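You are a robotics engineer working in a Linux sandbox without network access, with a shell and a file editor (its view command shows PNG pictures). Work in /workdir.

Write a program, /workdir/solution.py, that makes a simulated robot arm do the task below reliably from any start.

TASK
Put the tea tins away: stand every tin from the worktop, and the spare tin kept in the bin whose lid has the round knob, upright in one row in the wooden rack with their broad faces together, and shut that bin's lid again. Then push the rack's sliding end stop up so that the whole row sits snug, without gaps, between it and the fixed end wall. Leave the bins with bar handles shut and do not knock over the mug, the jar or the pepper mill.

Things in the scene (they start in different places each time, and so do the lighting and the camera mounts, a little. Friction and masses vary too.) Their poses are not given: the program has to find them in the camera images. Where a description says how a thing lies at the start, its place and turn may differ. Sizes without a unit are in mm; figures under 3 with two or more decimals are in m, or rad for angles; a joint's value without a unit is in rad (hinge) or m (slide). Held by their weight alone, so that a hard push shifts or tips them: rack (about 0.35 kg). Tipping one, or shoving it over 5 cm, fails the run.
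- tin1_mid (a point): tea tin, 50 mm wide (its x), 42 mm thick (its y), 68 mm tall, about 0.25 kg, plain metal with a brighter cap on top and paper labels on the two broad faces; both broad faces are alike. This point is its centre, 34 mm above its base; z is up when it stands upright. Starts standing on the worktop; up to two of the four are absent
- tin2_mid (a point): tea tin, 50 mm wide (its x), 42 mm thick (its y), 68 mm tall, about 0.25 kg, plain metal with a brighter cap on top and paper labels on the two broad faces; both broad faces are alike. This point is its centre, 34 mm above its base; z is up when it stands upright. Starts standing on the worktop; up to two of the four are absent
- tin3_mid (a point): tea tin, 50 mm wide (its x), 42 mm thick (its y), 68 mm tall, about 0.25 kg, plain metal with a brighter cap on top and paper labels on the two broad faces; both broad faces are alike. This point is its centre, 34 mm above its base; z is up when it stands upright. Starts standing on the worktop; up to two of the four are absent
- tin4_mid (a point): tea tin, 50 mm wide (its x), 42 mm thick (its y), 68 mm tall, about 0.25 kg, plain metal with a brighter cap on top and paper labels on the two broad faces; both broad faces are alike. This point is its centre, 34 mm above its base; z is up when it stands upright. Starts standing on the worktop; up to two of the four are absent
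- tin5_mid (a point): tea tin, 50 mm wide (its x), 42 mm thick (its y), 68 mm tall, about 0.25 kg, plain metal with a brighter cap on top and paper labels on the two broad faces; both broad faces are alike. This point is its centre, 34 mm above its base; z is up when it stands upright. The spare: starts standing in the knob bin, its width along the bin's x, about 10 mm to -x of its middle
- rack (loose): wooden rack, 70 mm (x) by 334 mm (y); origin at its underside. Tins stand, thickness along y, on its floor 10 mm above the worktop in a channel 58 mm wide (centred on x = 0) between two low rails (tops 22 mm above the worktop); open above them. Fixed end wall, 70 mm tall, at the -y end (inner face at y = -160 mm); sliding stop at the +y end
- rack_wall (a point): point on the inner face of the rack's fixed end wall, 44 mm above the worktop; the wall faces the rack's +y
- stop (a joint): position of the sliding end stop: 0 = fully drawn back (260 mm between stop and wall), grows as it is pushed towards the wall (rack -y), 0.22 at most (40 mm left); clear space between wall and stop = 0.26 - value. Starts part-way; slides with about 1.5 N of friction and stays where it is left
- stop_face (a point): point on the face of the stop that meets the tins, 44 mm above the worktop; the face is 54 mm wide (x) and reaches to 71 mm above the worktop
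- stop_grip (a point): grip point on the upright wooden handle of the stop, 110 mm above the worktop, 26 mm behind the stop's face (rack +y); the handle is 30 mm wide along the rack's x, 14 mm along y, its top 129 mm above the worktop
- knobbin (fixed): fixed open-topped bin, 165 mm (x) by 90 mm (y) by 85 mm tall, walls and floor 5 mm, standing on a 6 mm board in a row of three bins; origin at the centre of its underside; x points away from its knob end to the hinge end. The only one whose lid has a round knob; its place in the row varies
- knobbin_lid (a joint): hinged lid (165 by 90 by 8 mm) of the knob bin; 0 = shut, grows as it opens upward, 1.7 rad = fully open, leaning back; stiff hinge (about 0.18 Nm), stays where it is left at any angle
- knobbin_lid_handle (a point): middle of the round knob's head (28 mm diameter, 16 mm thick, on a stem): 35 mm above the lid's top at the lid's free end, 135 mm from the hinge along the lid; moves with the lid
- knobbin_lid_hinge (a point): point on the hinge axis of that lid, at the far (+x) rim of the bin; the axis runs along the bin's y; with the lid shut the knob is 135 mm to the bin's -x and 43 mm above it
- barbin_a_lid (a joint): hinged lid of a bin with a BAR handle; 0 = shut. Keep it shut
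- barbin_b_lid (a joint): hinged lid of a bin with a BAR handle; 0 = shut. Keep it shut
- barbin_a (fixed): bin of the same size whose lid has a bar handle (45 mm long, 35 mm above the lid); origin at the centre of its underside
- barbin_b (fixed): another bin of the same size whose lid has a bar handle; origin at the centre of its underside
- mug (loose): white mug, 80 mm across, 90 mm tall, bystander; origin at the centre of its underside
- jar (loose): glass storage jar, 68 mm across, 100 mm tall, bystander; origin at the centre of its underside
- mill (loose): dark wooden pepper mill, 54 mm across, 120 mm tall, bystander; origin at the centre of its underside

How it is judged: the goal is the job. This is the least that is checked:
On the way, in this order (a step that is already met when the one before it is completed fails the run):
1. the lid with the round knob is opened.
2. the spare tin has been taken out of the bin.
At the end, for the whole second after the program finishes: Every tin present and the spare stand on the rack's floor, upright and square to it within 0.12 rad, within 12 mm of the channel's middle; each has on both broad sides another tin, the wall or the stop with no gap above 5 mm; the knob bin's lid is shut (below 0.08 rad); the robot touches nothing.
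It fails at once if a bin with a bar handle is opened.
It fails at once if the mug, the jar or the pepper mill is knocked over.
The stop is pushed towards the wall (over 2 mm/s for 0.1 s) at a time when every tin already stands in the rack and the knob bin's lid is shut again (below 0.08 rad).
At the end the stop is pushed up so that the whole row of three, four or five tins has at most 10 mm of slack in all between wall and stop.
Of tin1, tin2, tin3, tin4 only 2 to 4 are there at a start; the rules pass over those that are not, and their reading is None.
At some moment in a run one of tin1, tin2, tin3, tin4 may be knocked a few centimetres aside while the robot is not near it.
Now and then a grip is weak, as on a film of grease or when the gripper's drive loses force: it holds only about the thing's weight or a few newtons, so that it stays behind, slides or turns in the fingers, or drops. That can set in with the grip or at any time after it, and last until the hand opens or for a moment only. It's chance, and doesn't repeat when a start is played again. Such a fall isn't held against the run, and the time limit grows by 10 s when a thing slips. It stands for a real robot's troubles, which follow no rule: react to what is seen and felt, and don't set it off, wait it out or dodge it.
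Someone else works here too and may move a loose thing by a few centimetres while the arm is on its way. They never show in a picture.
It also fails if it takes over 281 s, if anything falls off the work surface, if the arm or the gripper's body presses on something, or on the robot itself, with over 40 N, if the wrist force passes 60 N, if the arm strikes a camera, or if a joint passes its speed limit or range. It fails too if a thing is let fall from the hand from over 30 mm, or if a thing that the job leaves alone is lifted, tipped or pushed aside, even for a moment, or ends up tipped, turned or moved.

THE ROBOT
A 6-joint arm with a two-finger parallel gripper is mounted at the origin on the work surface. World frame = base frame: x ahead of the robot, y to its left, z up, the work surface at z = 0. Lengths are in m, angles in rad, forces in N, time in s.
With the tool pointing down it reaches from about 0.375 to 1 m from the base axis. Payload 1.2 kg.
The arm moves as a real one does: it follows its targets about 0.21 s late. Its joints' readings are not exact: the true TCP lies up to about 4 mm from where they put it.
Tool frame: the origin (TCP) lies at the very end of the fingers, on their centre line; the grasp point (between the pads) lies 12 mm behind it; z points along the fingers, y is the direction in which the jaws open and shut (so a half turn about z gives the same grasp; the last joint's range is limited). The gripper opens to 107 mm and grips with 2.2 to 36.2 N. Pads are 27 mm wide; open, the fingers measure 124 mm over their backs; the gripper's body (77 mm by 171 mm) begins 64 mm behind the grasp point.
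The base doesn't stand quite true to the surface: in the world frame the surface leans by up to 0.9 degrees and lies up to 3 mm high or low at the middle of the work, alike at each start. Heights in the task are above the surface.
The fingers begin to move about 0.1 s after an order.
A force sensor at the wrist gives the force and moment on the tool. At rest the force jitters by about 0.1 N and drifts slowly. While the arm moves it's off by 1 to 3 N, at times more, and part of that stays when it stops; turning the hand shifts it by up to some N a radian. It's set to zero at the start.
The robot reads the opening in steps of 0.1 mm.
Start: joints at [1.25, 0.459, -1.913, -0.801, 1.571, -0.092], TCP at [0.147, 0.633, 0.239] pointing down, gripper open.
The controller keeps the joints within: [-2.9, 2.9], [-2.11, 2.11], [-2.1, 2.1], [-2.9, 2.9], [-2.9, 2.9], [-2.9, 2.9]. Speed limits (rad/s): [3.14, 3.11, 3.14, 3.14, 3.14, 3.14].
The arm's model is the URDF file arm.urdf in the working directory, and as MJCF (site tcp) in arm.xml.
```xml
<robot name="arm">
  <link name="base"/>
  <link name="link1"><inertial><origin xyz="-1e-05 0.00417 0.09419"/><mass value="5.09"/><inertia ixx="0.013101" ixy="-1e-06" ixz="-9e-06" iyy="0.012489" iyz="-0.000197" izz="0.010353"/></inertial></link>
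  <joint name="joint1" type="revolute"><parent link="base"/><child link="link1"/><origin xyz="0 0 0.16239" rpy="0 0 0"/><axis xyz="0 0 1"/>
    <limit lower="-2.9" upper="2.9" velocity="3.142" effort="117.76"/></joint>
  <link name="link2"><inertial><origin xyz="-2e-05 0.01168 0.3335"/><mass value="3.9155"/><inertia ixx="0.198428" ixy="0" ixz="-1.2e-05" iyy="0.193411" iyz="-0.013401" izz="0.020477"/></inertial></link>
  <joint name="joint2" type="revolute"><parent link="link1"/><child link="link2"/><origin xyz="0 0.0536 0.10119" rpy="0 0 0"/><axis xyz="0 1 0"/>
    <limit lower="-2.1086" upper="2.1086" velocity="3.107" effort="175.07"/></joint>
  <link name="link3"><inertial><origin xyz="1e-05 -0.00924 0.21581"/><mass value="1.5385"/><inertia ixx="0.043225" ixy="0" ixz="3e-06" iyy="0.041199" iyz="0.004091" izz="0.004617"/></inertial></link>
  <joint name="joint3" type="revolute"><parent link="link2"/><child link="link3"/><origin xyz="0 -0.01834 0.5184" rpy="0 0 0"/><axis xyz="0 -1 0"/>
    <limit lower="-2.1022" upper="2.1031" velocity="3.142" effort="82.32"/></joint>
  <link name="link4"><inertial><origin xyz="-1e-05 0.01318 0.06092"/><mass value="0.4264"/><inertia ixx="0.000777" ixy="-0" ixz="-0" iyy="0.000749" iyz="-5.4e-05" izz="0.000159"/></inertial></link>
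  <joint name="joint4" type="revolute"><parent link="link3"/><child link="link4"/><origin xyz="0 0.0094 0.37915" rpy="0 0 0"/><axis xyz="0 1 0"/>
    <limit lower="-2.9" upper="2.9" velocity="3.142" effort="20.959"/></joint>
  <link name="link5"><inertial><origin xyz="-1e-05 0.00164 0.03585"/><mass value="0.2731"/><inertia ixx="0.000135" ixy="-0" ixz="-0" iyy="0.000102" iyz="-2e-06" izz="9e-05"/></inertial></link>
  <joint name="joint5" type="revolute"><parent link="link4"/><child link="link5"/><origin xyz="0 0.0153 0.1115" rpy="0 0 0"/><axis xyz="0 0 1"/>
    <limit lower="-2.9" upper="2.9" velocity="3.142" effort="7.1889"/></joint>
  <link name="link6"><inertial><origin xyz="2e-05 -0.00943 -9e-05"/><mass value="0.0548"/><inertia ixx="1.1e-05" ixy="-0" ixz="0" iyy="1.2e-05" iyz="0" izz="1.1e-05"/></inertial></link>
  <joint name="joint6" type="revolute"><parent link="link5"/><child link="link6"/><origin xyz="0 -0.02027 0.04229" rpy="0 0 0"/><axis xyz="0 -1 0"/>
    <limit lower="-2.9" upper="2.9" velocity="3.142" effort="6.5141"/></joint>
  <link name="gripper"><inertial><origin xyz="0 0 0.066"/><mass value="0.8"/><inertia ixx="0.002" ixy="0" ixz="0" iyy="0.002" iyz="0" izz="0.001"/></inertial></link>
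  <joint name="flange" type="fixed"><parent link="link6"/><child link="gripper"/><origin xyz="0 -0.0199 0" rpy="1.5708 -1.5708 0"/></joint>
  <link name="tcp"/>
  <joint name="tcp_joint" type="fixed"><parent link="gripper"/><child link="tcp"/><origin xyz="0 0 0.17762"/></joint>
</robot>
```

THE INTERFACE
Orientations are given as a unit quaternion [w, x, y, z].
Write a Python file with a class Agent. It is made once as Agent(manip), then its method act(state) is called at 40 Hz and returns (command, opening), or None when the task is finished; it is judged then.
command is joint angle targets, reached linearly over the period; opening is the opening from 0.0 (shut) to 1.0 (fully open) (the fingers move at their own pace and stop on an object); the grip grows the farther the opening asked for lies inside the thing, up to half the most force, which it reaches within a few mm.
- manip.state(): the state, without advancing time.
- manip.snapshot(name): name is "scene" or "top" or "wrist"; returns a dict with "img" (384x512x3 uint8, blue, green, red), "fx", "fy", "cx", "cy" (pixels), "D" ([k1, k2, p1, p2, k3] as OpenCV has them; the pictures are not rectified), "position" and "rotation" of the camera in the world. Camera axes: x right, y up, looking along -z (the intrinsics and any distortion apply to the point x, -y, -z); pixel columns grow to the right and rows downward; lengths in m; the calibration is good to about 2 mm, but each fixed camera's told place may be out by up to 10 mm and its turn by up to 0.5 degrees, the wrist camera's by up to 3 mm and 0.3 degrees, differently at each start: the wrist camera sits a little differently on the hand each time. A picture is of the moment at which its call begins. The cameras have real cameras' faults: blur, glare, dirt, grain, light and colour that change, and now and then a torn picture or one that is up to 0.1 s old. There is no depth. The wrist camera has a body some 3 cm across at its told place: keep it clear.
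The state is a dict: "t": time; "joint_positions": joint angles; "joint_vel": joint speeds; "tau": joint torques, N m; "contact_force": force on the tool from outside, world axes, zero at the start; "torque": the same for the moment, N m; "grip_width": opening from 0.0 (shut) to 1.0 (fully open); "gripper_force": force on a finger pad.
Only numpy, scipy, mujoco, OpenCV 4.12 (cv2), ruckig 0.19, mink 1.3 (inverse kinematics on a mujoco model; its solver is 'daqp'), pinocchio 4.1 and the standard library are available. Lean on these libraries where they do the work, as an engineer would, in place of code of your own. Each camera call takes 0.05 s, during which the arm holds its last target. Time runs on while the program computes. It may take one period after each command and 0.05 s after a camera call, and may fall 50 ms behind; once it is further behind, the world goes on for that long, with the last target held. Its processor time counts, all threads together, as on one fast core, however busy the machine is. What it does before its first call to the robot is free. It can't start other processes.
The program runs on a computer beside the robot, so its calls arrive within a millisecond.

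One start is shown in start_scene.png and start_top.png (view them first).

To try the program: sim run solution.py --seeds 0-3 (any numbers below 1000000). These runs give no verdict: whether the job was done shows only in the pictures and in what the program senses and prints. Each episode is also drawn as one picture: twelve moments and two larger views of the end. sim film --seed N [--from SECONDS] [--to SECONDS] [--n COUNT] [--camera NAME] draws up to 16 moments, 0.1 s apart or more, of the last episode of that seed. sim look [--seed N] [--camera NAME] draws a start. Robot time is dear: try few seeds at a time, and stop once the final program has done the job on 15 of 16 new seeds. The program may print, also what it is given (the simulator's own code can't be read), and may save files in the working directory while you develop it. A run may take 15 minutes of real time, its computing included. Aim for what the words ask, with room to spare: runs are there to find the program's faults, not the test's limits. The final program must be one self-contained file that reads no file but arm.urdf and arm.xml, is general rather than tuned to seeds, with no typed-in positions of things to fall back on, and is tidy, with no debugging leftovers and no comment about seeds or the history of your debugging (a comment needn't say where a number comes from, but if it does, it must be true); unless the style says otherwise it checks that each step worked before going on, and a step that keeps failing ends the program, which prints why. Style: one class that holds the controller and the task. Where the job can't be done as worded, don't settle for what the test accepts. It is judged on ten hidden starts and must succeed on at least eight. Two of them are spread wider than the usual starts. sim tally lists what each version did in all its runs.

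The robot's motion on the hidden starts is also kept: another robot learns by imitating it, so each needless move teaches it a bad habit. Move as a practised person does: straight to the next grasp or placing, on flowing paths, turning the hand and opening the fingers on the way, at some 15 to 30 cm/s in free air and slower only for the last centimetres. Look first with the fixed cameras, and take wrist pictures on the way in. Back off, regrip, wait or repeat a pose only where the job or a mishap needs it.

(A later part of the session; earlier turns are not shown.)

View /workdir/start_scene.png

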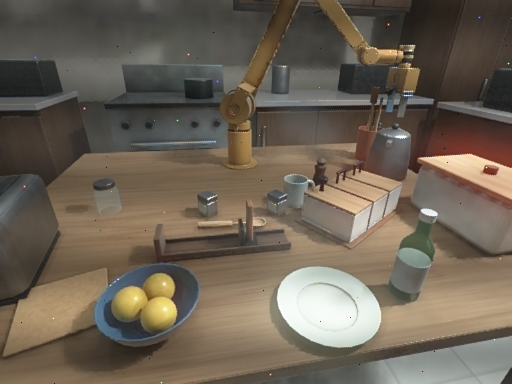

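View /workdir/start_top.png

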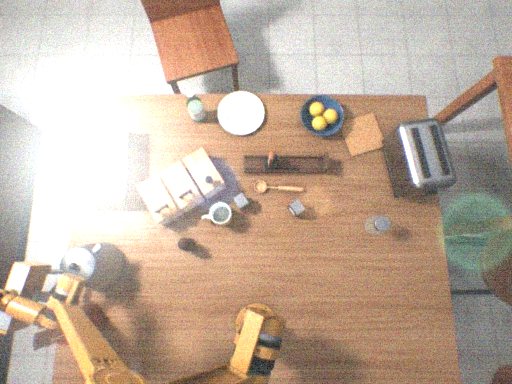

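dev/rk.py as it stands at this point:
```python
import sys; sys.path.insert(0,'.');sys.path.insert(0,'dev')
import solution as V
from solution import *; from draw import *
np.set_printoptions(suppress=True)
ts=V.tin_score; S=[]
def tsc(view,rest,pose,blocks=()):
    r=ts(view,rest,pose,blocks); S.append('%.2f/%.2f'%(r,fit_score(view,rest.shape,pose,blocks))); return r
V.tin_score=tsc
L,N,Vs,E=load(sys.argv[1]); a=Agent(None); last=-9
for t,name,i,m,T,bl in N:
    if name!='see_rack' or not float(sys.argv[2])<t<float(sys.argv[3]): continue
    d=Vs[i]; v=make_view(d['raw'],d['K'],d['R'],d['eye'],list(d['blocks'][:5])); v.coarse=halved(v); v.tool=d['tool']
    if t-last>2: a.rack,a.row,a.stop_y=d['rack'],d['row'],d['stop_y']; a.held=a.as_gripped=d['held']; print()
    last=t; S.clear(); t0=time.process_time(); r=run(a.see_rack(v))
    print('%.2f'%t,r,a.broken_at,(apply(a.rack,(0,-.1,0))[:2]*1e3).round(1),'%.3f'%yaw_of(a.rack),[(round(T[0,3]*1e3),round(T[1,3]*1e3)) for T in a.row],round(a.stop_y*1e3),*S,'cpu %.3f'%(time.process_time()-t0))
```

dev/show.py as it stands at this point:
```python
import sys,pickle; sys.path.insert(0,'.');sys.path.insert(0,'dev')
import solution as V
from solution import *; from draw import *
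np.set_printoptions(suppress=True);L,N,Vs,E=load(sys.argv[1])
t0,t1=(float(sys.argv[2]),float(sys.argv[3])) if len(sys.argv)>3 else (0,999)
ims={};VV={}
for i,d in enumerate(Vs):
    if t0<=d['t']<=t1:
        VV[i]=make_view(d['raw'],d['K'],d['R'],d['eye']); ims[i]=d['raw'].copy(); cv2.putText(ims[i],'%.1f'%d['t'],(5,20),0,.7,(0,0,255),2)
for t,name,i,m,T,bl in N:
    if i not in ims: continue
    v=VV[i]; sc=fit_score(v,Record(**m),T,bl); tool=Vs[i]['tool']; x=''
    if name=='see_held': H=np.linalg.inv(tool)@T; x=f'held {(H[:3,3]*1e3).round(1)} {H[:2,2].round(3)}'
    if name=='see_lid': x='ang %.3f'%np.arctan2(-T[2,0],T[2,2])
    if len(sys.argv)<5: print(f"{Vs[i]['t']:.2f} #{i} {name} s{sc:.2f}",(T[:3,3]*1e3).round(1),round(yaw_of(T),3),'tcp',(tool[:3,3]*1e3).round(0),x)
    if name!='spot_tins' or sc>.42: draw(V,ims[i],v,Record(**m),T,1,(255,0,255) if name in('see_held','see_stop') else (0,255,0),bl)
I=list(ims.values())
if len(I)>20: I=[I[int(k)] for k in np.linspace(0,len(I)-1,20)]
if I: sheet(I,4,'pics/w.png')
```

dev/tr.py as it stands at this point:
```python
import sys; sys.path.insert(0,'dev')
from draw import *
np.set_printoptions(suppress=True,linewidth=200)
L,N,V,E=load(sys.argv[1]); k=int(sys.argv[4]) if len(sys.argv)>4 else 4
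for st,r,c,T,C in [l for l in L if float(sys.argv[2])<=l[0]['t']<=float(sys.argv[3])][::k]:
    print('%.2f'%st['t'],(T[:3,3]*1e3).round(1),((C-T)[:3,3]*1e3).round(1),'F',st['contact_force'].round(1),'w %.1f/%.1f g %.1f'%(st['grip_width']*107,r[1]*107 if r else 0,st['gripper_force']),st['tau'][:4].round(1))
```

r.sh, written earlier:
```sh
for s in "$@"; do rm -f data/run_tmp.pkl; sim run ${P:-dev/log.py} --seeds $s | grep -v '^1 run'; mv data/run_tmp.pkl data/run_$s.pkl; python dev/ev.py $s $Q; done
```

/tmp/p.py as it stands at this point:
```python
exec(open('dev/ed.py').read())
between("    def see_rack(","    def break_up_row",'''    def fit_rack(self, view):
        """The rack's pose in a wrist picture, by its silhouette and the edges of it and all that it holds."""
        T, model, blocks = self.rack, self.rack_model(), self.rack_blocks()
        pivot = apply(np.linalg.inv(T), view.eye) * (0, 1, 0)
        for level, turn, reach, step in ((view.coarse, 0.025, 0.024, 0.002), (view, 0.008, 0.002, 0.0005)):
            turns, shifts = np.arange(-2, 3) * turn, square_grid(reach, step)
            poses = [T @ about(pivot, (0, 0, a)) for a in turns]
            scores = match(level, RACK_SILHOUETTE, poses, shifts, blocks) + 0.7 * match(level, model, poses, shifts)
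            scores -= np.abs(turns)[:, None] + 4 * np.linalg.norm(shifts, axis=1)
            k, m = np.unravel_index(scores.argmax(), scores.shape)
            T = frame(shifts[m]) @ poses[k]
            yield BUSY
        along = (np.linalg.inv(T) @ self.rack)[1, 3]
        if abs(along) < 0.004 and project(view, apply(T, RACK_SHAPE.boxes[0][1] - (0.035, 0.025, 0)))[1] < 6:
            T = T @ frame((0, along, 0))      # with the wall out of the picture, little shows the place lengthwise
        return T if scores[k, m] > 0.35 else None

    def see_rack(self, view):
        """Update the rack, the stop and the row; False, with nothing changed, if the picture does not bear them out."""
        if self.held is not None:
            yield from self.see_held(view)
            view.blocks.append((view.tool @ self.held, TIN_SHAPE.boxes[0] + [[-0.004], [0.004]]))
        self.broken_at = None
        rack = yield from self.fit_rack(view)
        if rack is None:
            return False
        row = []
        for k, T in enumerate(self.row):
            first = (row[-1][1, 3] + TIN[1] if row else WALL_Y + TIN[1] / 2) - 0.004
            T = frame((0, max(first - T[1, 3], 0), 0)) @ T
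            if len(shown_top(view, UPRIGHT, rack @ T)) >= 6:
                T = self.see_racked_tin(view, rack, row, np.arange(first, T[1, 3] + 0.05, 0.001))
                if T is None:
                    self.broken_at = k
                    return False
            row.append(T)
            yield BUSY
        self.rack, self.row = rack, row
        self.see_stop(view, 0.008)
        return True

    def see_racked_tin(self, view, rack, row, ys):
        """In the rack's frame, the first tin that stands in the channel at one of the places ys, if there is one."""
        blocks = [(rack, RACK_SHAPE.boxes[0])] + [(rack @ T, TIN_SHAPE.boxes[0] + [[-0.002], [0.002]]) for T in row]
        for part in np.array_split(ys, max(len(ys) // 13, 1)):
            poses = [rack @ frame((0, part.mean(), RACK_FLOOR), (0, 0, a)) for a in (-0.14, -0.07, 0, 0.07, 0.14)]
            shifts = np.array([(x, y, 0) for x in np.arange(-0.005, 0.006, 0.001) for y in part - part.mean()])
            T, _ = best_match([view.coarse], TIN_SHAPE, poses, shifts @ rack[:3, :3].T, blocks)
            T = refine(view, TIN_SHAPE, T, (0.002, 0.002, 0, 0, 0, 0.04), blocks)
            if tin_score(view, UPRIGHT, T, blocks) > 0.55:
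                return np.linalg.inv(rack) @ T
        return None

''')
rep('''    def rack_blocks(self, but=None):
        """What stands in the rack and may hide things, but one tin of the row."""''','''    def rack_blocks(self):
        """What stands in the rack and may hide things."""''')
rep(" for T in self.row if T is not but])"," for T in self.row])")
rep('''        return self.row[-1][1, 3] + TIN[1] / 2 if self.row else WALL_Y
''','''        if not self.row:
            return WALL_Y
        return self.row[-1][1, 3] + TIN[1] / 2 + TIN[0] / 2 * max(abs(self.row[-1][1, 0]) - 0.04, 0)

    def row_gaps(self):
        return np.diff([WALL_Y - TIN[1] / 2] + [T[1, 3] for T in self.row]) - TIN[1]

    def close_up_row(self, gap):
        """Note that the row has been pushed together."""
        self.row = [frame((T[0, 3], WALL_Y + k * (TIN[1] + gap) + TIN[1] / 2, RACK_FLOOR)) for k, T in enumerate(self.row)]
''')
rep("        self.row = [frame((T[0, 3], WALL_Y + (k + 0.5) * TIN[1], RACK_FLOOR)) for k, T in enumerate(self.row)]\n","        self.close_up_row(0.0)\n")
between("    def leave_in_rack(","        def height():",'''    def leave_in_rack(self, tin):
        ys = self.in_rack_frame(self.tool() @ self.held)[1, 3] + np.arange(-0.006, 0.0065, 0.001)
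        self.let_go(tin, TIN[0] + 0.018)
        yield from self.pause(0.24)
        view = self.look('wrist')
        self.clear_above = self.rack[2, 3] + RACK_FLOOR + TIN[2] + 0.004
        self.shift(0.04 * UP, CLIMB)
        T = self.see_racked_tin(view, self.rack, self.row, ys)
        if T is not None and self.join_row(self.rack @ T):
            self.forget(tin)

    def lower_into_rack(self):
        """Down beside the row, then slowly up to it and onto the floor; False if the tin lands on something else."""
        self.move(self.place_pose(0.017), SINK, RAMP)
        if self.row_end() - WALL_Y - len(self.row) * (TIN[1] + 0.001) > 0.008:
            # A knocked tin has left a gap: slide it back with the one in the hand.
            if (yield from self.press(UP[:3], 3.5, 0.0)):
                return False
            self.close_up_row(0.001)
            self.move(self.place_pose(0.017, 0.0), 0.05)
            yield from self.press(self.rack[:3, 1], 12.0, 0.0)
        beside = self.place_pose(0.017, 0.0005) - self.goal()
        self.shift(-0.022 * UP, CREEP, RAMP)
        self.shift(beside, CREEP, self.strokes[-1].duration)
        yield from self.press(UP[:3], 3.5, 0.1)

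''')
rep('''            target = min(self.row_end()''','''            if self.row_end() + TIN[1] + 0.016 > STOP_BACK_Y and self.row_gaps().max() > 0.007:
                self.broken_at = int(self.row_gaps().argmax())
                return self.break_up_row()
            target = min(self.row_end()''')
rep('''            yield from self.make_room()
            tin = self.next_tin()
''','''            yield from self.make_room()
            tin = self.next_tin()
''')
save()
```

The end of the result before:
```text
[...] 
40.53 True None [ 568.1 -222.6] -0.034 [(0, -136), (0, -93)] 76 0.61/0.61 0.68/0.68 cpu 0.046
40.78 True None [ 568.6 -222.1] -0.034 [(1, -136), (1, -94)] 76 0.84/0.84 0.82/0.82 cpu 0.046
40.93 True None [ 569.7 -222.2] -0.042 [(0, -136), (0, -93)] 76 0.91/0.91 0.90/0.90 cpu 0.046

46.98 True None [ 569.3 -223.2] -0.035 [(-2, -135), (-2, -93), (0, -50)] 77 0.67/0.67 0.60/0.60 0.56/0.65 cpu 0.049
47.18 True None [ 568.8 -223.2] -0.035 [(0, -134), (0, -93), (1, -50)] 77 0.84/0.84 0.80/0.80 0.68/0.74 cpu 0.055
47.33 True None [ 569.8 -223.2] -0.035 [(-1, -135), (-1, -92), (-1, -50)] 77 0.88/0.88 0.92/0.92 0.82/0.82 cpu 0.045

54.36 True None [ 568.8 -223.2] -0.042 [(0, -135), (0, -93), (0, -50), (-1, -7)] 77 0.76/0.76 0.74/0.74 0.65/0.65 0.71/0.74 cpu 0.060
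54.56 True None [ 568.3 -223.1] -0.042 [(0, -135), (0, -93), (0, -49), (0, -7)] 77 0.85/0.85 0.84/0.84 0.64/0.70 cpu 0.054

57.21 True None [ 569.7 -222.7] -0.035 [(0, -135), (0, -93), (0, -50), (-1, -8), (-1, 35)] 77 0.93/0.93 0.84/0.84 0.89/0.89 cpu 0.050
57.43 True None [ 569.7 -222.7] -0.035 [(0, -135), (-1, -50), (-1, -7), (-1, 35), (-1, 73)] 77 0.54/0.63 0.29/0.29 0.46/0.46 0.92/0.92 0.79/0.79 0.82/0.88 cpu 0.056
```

```bash
cd /workdir; export OPENBLAS_NUM_THREADS=1; cat > /tmp/p.py <<'E'
exec(open('dev/ed.py').read())
rep("""            if len(shown_top(view, UPRIGHT, rack @ T)) >= 6:
                T = self.see_racked_tin(view, rack, row, np.arange(first, T[1, 3] + 0.05, 0.001))
""","""            if len(shown_top(view, UPRIGHT, rack @ T)) >= (6 if k == len(self.row) - 1 else 9):
                T = self.see_racked_tin(view, rack, row, np.arange(first, max(first + 0.039, T[1, 3] + 0.008), 0.001))
""")
rep("""        self.see_stop(view, 0.008)
""","""        if self.held is None:
            self.see_stop(view, 0.008)
""")
rep('"""In the rack\'s frame, the first tin that stands','"""In the rack\'s frame, the tin that stands')
rep("""        for part in np.array_split(ys,""","""        best, found = 0.5, None
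        for part in np.array_split(ys,""")
rep("""            if tin_score(view, UPRIGHT, T, blocks) > 0.55:
                return np.linalg.inv(rack) @ T
        return None
""","""            score = tin_score(view, UPRIGHT, T, blocks)
            if score > best:
                best, found = score, np.linalg.inv(rack) @ T
            if best > 0.66:
                break
        return found
""")
save()
E
python /tmp/p.py; python dev/rk.py 911 40 46; python dev/rk.py 6 45 99; sim film --seed 2 --from 41.5 --to 50 --n 12
```

```text

42.73 False 2 [ 657.8 -206.2] 0.102 [(0, -138), (2, -95), (0, -52)] 28 0.72/0.72 0.70/0.70 -0.09/0.31 0.16/0.25 0.00/0.78 cpu 0.060
42.92 False 2 [ 657.8 -206.2] 0.102 [(0, -138), (2, -95), (0, -52)] 28 0.87/0.87 0.87/0.87 0.24/0.64 0.06/0.15 0.00/0.60 cpu 0.061
43.08 False 2 [ 657.8 -206.2] 0.102 [(0, -138), (2, -95), (0, -52)] 28 0.94/0.94 0.18/0.58 0.11/0.20 0.00/0.51 cpu 0.049
43.23 False 2 [ 657.8 -206.2] 0.102 [(0, -138), (2, -95), (0, -52)] 28 0.94/0.94 0.36/0.76 0.20/0.26 0.00/0.52 cpu 0.048
44.00 False 2 [ 657.8 -206.2] 0.102 [(0, -138), (2, -95), (0, -52)] 28 0.93/0.93 0.11/0.51 0.05/0.15 0.00/0.35 cpu 0.048
44.25 False 2 [ 657.8 -206.2] 0.102 [(0, -138), (2, -95), (0, -52)] 28 0.93/0.93 0.14/0.54 -0.40/0.09 0.00/0.38 cpu 0.046
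44.50 False 2 [ 657.8 -206.2] 0.102 [(0, -138), (2, -95), (0, -52)] 28 0.94/0.94 0.19/0.59 -0.35/0.14 0.00/0.40 cpu 0.046
44.65 False 2 [ 657.8 -206.2] 0.102 [(0, -138), (2, -95), (0, -52)] 28 0.94/0.94 0.25/0.65 -0.23/0.23 0.00/0.48 cpu 0.047
44.80 False 2 [ 657.8 -206.2] 0.102 [(0, -138), (2, -95), (0, -52)] 28 0.94/0.94 0.29/0.69 0.04/0.16 0.00/0.50 cpu 0.047
44.95 False 2 [ 657.8 -206.2] 0.102 [(0, -138), (2, -95), (0, -52)] 28 0.94/0.94 0.26/0.66 -0.23/0.26 0.00/0.53 cpu 0.047
45.10 False 2 [ 657.8 -206.2] 0.102 [(0, -138), (2, -95), (0, -52)] 28 0.94/0.94 0.31/0.71 0.02/0.26 0.00/0.53 cpu 0.047
45.25 False 2 [ 657.8 -206.2] 0.102 [(0, -138), (2, -95), (0, -52)] 28 0.93/0.93 0.28/0.68 -0.28/0.21 0.00/0.46 cpu 0.047

46.98 True None [ 569.3 -223.2] -0.035 [(-2, -135), (-2, -93), (0, -50)] 77 0.67/0.67 0.60/0.60 0.36/0.36 0.08/0.11 0.56/0.65 0.00/0.30 0.00/0.00 cpu 0.064
47.18 True None [ 568.8 -223.2] -0.035 [(0, -134), (0, -93), (1, -50)] 77 0.84/0.84 0.80/0.80 0.68/0.74 cpu 0.052
47.33 True None [ 569.8 -223.2] -0.035 [(-1, -135), (-1, -92), (-1, -50)] 77 0.88/0.88 0.92/0.92 0.82/0.82 cpu 0.044

54.36 True None [ 568.8 -223.2] -0.042 [(0, -135), (0, -93), (0, -50), (-1, -7)] 77 0.76/0.76 0.74/0.74 0.66/0.66 0.41/0.41 0.18/0.18 0.71/0.74 cpu 0.064
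54.56 True None [ 568.3 -223.1] -0.042 [(0, -135), (0, -93), (0, -49), (0, -7)] 77 0.85/0.85 0.84/0.84 0.64/0.70 0.22/0.31 0.00/0.15 cpu 0.060

57.21 True None [ 569.7 -222.7] -0.035 [(0, -135), (0, -93), (0, -50), (-1, -8), (-1, 35)] 77 0.93/0.93 0.84/0.84 0.89/0.89 cpu 0.048
57.43 True None [ 569.7 -222.7] -0.035 [(0, -135), (0, -93), (-1, -50), (-1, -7), (-1, 35)] 77 0.92/0.92 0.79/0.79 0.82/0.88 cpu 0.043
picture: /workdir/pics/part_2_2.png
```

View /workdir/pics/part_2_2.png

```bash
cd /workdir; export OPENBLAS_NUM_THREADS=1; echo '{1:2.6}' > dev/drops; P=dev/drop.py Q=1 bash dev/r.sh 3 | cut -c1-200;  echo '{2:1.0,4:1.6}' > dev/drops; P=dev/drop.py Q=1 bash dev/r.sh 4 | cut -c1-200
```

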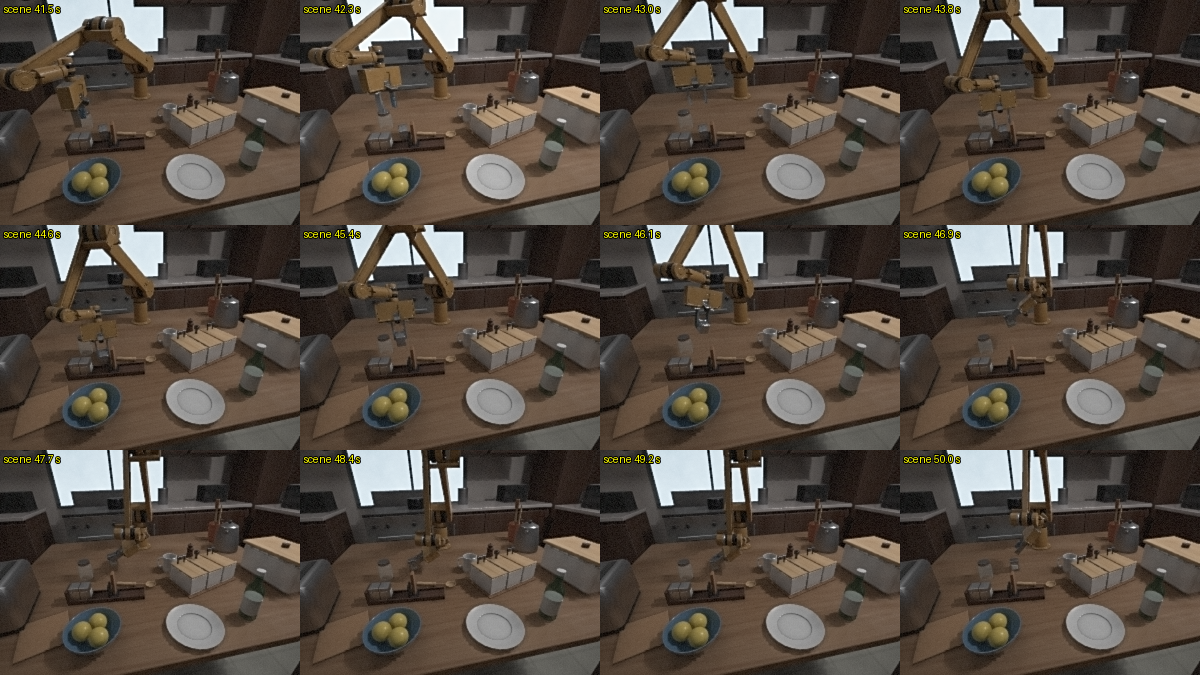

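```text
seed 3: stopped at 19.34 s: the force at the wrist passed 60 N (19.34 s, 0.15 s of it while the program computed)
  peaks (forces smoothed over 0.04 s; joint_speed as a share of its limit): {'wrist_N': 60.54, 'joint_speed': 0.43}
seed 3 drawn, picture: /workdir/pics/film_72_3.png
    11.88 home_in 3.12s False 
    11.88 pick 3.12s False ({'crosswise': False, 'width': 0.05, 'lean': 0.0, 'depth': 0.022, 'margin': 0.008, 'slide': 0}, ([0.05 , 0.042, 0.068]))
    15.22 search_near (([0.042, 0.068, 0.05 ]), False, np.float32(0.62), ([0.47 , 0.405, 0.025]), (0.27))
    15.22 recover 3.35s None 
    17.00 pick 1.78s False ({'crosswise': False, 'width': (0.04200000000000002), 'lean': 0.0, 'depth': (0.033000000000000036), 'margin': 0.006, 'slide': 0.008}, ([0.042, 0.068, 0.05 ]))
    cpu [0.033, 0.035, 0.038, 0.083]
seed 4: ran (82.96 s, 0.21 s of it while the program computed)
  peaks (forces smoothed over 0.04 s; joint_speed as a share of its limit): {'wrist_N': 17.18, 'joint_speed': 0.43}
  printed:
    A tin slipped from the fingers at 29.9 s.
    A tin slipped from the fingers at 44.8 s.
    Done: 4 tins stand snug in the rack and the lid is shut.
    CHECK n 4 x [-0.6 -0.1 -0.6  1.1] gaps [ 1.1  0.9 -0.2 -0.1 -1.3] yaw [ 0.01 -0.   -0.    0.  ] s [0.96 0.97 0.96 0.95] slack 0.4 lid 0.000
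seed 4 drawn, picture: /workdir/pics/film_73_4.png
    31.63 search_near (([0.042, 0.068, 0.05 ]), False, np.float32(0.76), ([ 0.554, -0.091,  0.011]), (0.29))
    31.63 recover 1.75s None 
    45.56 search_near (([0.05 , 0.042, 0.068]), False, np.float32(0.81), ([ 0.538, -0.203, -0.001]), (0.0))
    45.56 recover 0.73s None 
    57.46 pick 3.75s False ({'crosswise': False, 'width': (0.04200000000000002), 'lean': 0.7, 'depth': (0.033000000000000036), 'margin': 0.011, 'slide': 0.008}, ([0.042, 0.068, 0.05 ]))
    59.31 search_near (([0.05 , 0.068, 0.042]), False, np.float32(0.73), ([ 0.566, -0.094, -0.   ]), (0.0))
    59.31 recover 1.85s None 
    66.58 set_down 4.67s None 
    68.86 search_near (([0.05 , 0.042, 0.068]), False, np.float32(0.85), ([ 0.385, -0.149, -0.   ]), (0.0))
    68.86 recover 2.28s None 
    80.31 slack 0.0009999999999999905
    80.31 end
    cpu [0.03, 0.031, 0.04, 0.068]
```

```bash
cd /workdir; export OPENBLAS_NUM_THREADS=1; cp data/run_3.pkl data/run_903.pkl; python dev/show.py 3 9 20 | grep -v fit_lean| head -50; python dev/tr.py 3 16.5 19.4 8
```

View /workdir/pics/w.png

```text
10.43 #11 spot_tins s0.23 [389.5 330.6  12.6] 2.39 tcp [451. 393. 268.] 
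10.43 #11 spot_tins s0.26 [393.7 340.   12.7] -2.352 tcp [451. 393. 268.] 
10.43 #11 spot_tins s0.59 [420.5 361.4  12.7] 0.832 tcp [451. 393. 268.] 
10.43 #11 spot_tins s0.42 [421.3 354.9  12.7] 2.404 tcp [451. 393. 268.] 
10.65 #12 spot_tins s0.21 [391.2 329.3  12.6] 2.38 tcp [435. 376. 243.] 
10.65 #12 spot_tins s0.29 [395.7 338.9  12.7] -2.345 tcp [435. 376. 243.] 
10.65 #12 spot_tins s0.61 [421.5 360.3  12.7] 0.789 tcp [435. 376. 243.] 
10.65 #12 spot_tins s0.35 [418.2 358.   12.7] 2.402 tcp [435. 376. 243.] 
10.88 #13 spot_tins s0.29 [398.1 332.5  12.6] 2.378 tcp [423. 363. 202.] 
10.88 #13 spot_tins s0.32 [398.3 337.9  12.7] -2.334 tcp [423. 363. 202.] 
11.07 #14 spot_tins s0.19 [400.1 331.8  12.6] 2.362 tcp [420. 360. 167.] 
11.07 #14 spot_tins s0.33 [403.9 333.   12.6] -2.344 tcp [420. 360. 167.] 
11.20 #15 spot_tins s0.36 [401.6 336.2  12.6] 0.934 tcp [419. 360. 148.] 
11.20 #15 spot_tins s0.12 [403.  332.2  12.6] 2.49 tcp [419. 360. 148.] 
11.32 #16 spot_tins s0.38 [422.6 359.6  12.7] 0.76 tcp [419. 360. 135.] 
11.32 #16 spot_tins s0.21 [417.8 358.6  12.7] 2.37 tcp [419. 360. 135.] 
12.68 #21 spot_tins s0.11 [452.3 284.8 100.4] 0.793 tcp [419. 359. 135.] 
12.68 #21 spot_tins s-0.11 [450.2 286.7 100.4] 2.381 tcp [419. 359. 135.] 
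12.68 #21 spot_tins s0.14 [485.2 321.4 100.7] 0.719 tcp [419. 359. 135.] 
12.68 #21 spot_tins s0.06 [485.7 319.  100.6] 2.374 tcp [419. 359. 135.] 
12.68 #21 spot_tins s0.30 [453.4 388.1  12.9] 0.827 tcp [419. 359. 135.] 
12.68 #21 spot_tins s0.19 [458.2 388.3  12.9] 2.383 tcp [419. 359. 135.] 
12.68 #21 spot_tins s-0.04 [492.4 344.6 100.8] 1.073 tcp [419. 359. 135.] 
12.68 #21 spot_tins s-0.01 [494.1 342.2 100.8] 2.548 tcp [419. 359. 135.] 
12.68 #21 spot_tins s0.20 [450.1 282.4 100.4] 2.369 tcp [419. 359. 135.] 
12.68 #21 spot_tins s0.18 [451.1 283.4 100.4] -0.761 tcp [419. 359. 135.] 
12.68 #21 spot_tins s0.28 [495.3 329.7 100.7] 2.382 tcp [419. 359. 135.] 
12.68 #21 spot_tins s0.27 [494.4 328.7 100.7] -0.761 tcp [419. 359. 135.] 
12.68 #21 spot_tins s0.01 [470.4 317.6 100.6] 2.457 tcp [419. 359. 135.] 
12.68 #21 spot_tins s0.08 [473.2 315.4 100.6] -0.796 tcp [419. 359. 135.] 
12.68 #21 spot_tins s-0.01 [462.  393.8 101.1] 0.69 tcp [419. 359. 135.] 
12.68 #21 spot_tins s0.07 [460.  390.8 101.1] -2.359 tcp [419. 359. 135.] 
12.68 #21 spot_tins s0.13 [447.5 284.3 100.4] 2.383 tcp [419. 359. 135.] 
12.68 #21 spot_tins s0.07 [447.6 284.5 100.4] -0.76 tcp [419. 359. 135.] 
12.68 #21 spot_tins s0.01 [493.9 348.9 100.8] 2.442 tcp [419. 359. 135.] 
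12.68 #21 spot_tins s0.01 [493.9 349.  100.8] -0.704 tcp [419. 359. 135.] 
12.68 #21 spot_tins s0.03 [470.8 323.  100.7] 2.385 tcp [419. 359. 135.] 
12.68 #21 spot_tins s0.03 [470.8 323.1 100.7] -0.753 tcp [419. 359. 135.] 
12.68 #21 spot_tins s0.00 [342.3 383.8   1.8] 3.011 tcp [419. 359. 135.] 
12.68 #21 spot_tins s0.00 [342.3 383.8   1.8] -0.131 tcp [419. 359. 135.] 
12.68 #21 spot_tins s0.12 [452.3 284.8 100.4] 0.793 tcp [419. 359. 135.] 
12.68 #21 spot_tins s-0.14 [450.2 286.7 100.4] 2.381 tcp [419. 359. 135.] 
12.68 #21 spot_tins s0.14 [485.2 321.4 100.7] 0.719 tcp [419. 359. 135.] 
12.68 #21 spot_tins s0.06 [485.8 319.1 100.6] 2.373 tcp [419. 359. 135.] 
12.68 #21 spot_tins s0.29 [453.5 387.9  12.9] 0.823 tcp [419. 359. 135.] 
12.68 #21 spot_tins s0.19 [457.9 388.2  12.9] 2.389 tcp [419. 359. 135.] 
12.68 #21 spot_tins s-0.03 [492.2 344.4 100.8] 1.07 tcp [419. 359. 135.] 
12.68 #21 spot_tins s-0.00 [494.3 342.2 100.8] 2.542 tcp [419. 359. 135.] 
14.28 #22 spot_tins s0.12 [436.6 291.1 100.4] 2.395 tcp [379. 401. 201.] 
14.28 #22 spot_tins s0.31 [435.8 285.6 100.3] -2.369 tcp [379. 401. 201.] 
16.50 [457.5 389.  122.3] [  4.6   2.3 -28.3] F [-0.8 -1.6 -0.4] w 54.0/54.0 g 0.0 [ -1.3 -24.5   5.4   1.4]
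16.70 [461.4 391.   97.2] [  6.4   3.7 -21.7] F [-0.5 -2.   0.3] w 54.0/54.0 g 0.0 [ -1.2 -24.8   6.4   1.3]
16.90 [465.9 394.4  91.1] [-3.1 -2.6  1.1] F [-1.9  0.7 25.6] w 53.9/54.0 g 13.0 [ -1.4 -16.4  -0.9  -1.4]
17.10 [463.6 392.5  92.2] [-1.1 -0.9  1.2] F [-1.4 -1.6  6.5] w 54.0/54.0 g 3.4 [ -1.1 -24.9   3.9   0.6]
17.30 [462.6 391.6  93.3] [-5.6 -3.3 20.6] F [ 0.  -1.5 -0.8] w 54.0/54.0 g 0.0 [ -0.5 -35.6   4.4   2. ]
17.50 [457.5 388.1 112.3] [-6.1 -2.9 42.3] F [-0.5 -1.7 -1.3] w 54.0/54.0 g 0.0 [  1.3 -35.3   5.2   2. ]
17.70 [452.6 385.5 151.4] [-1.6 -0.6 43.5] F [ 0.6 -1.2  0.1] w 54.0/54.0 g 0.0 [  0.8 -25.8   7.1   1.8]
17.90 [451.5 384.9 191.4] [-0.4  0.  43.4] F [-1.2 -1.8 -0.7] w 54.0/54.0 g 0.0 [  0.9 -26.8   7.1   1.8]
18.10 [451.3 384.8 230.9] [ 1.2  1.6 33.7] F [-1.5 -1.5 -0.2] w 54.0/54.0 g 0.0 [  0.9 -23.8   7.4   1.8]
18.30 [452.5 386.4 263.5] [9.3 9.6 7.8] F [-0.4 -0.9  0.2] w 54.0/54.0 g 0.0 [ 0.   0.9 10.3  2.1]
18.50 [460.6 395.2 274.7] [ 9.   8.7 -6.1] F [ 0.3 -1.3  0.5] w 54.0/54.0 g 0.0 [ -1.4 -19.2   7.    1.9]
18.70 [468.3 402.9 267.1] [  1.9   1.7 -21.6] F [-0.5 -0.6 -0.4] w 54.0/54.0 g 0.0 [ -0.8 -40.6   4.4   1.7]
18.90 [469.9 404.6 248.1] [  0.3   0.  -41.8] F [ 0.1 -1.4  0.5] w 54.0/54.0 g 0.0 [ -1.2 -24.6   4.5   1.4]
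19.10 [470.3 404.8 211.9] [ -0.1  -0.2 -45.2] F [-0.5 -1.6 -0.4] w 54.0/54.0 g 0.0 [ -1.2 -26.4   5.7   1.7]
19.30 [470.1 404.8 176.7] [  0.2  -0.2 -36.3] F [ 5.9  1.  67.9] w 54.0/54.0 g 30.9 [  0.4 -10.4  -7.5  -3.9]
```

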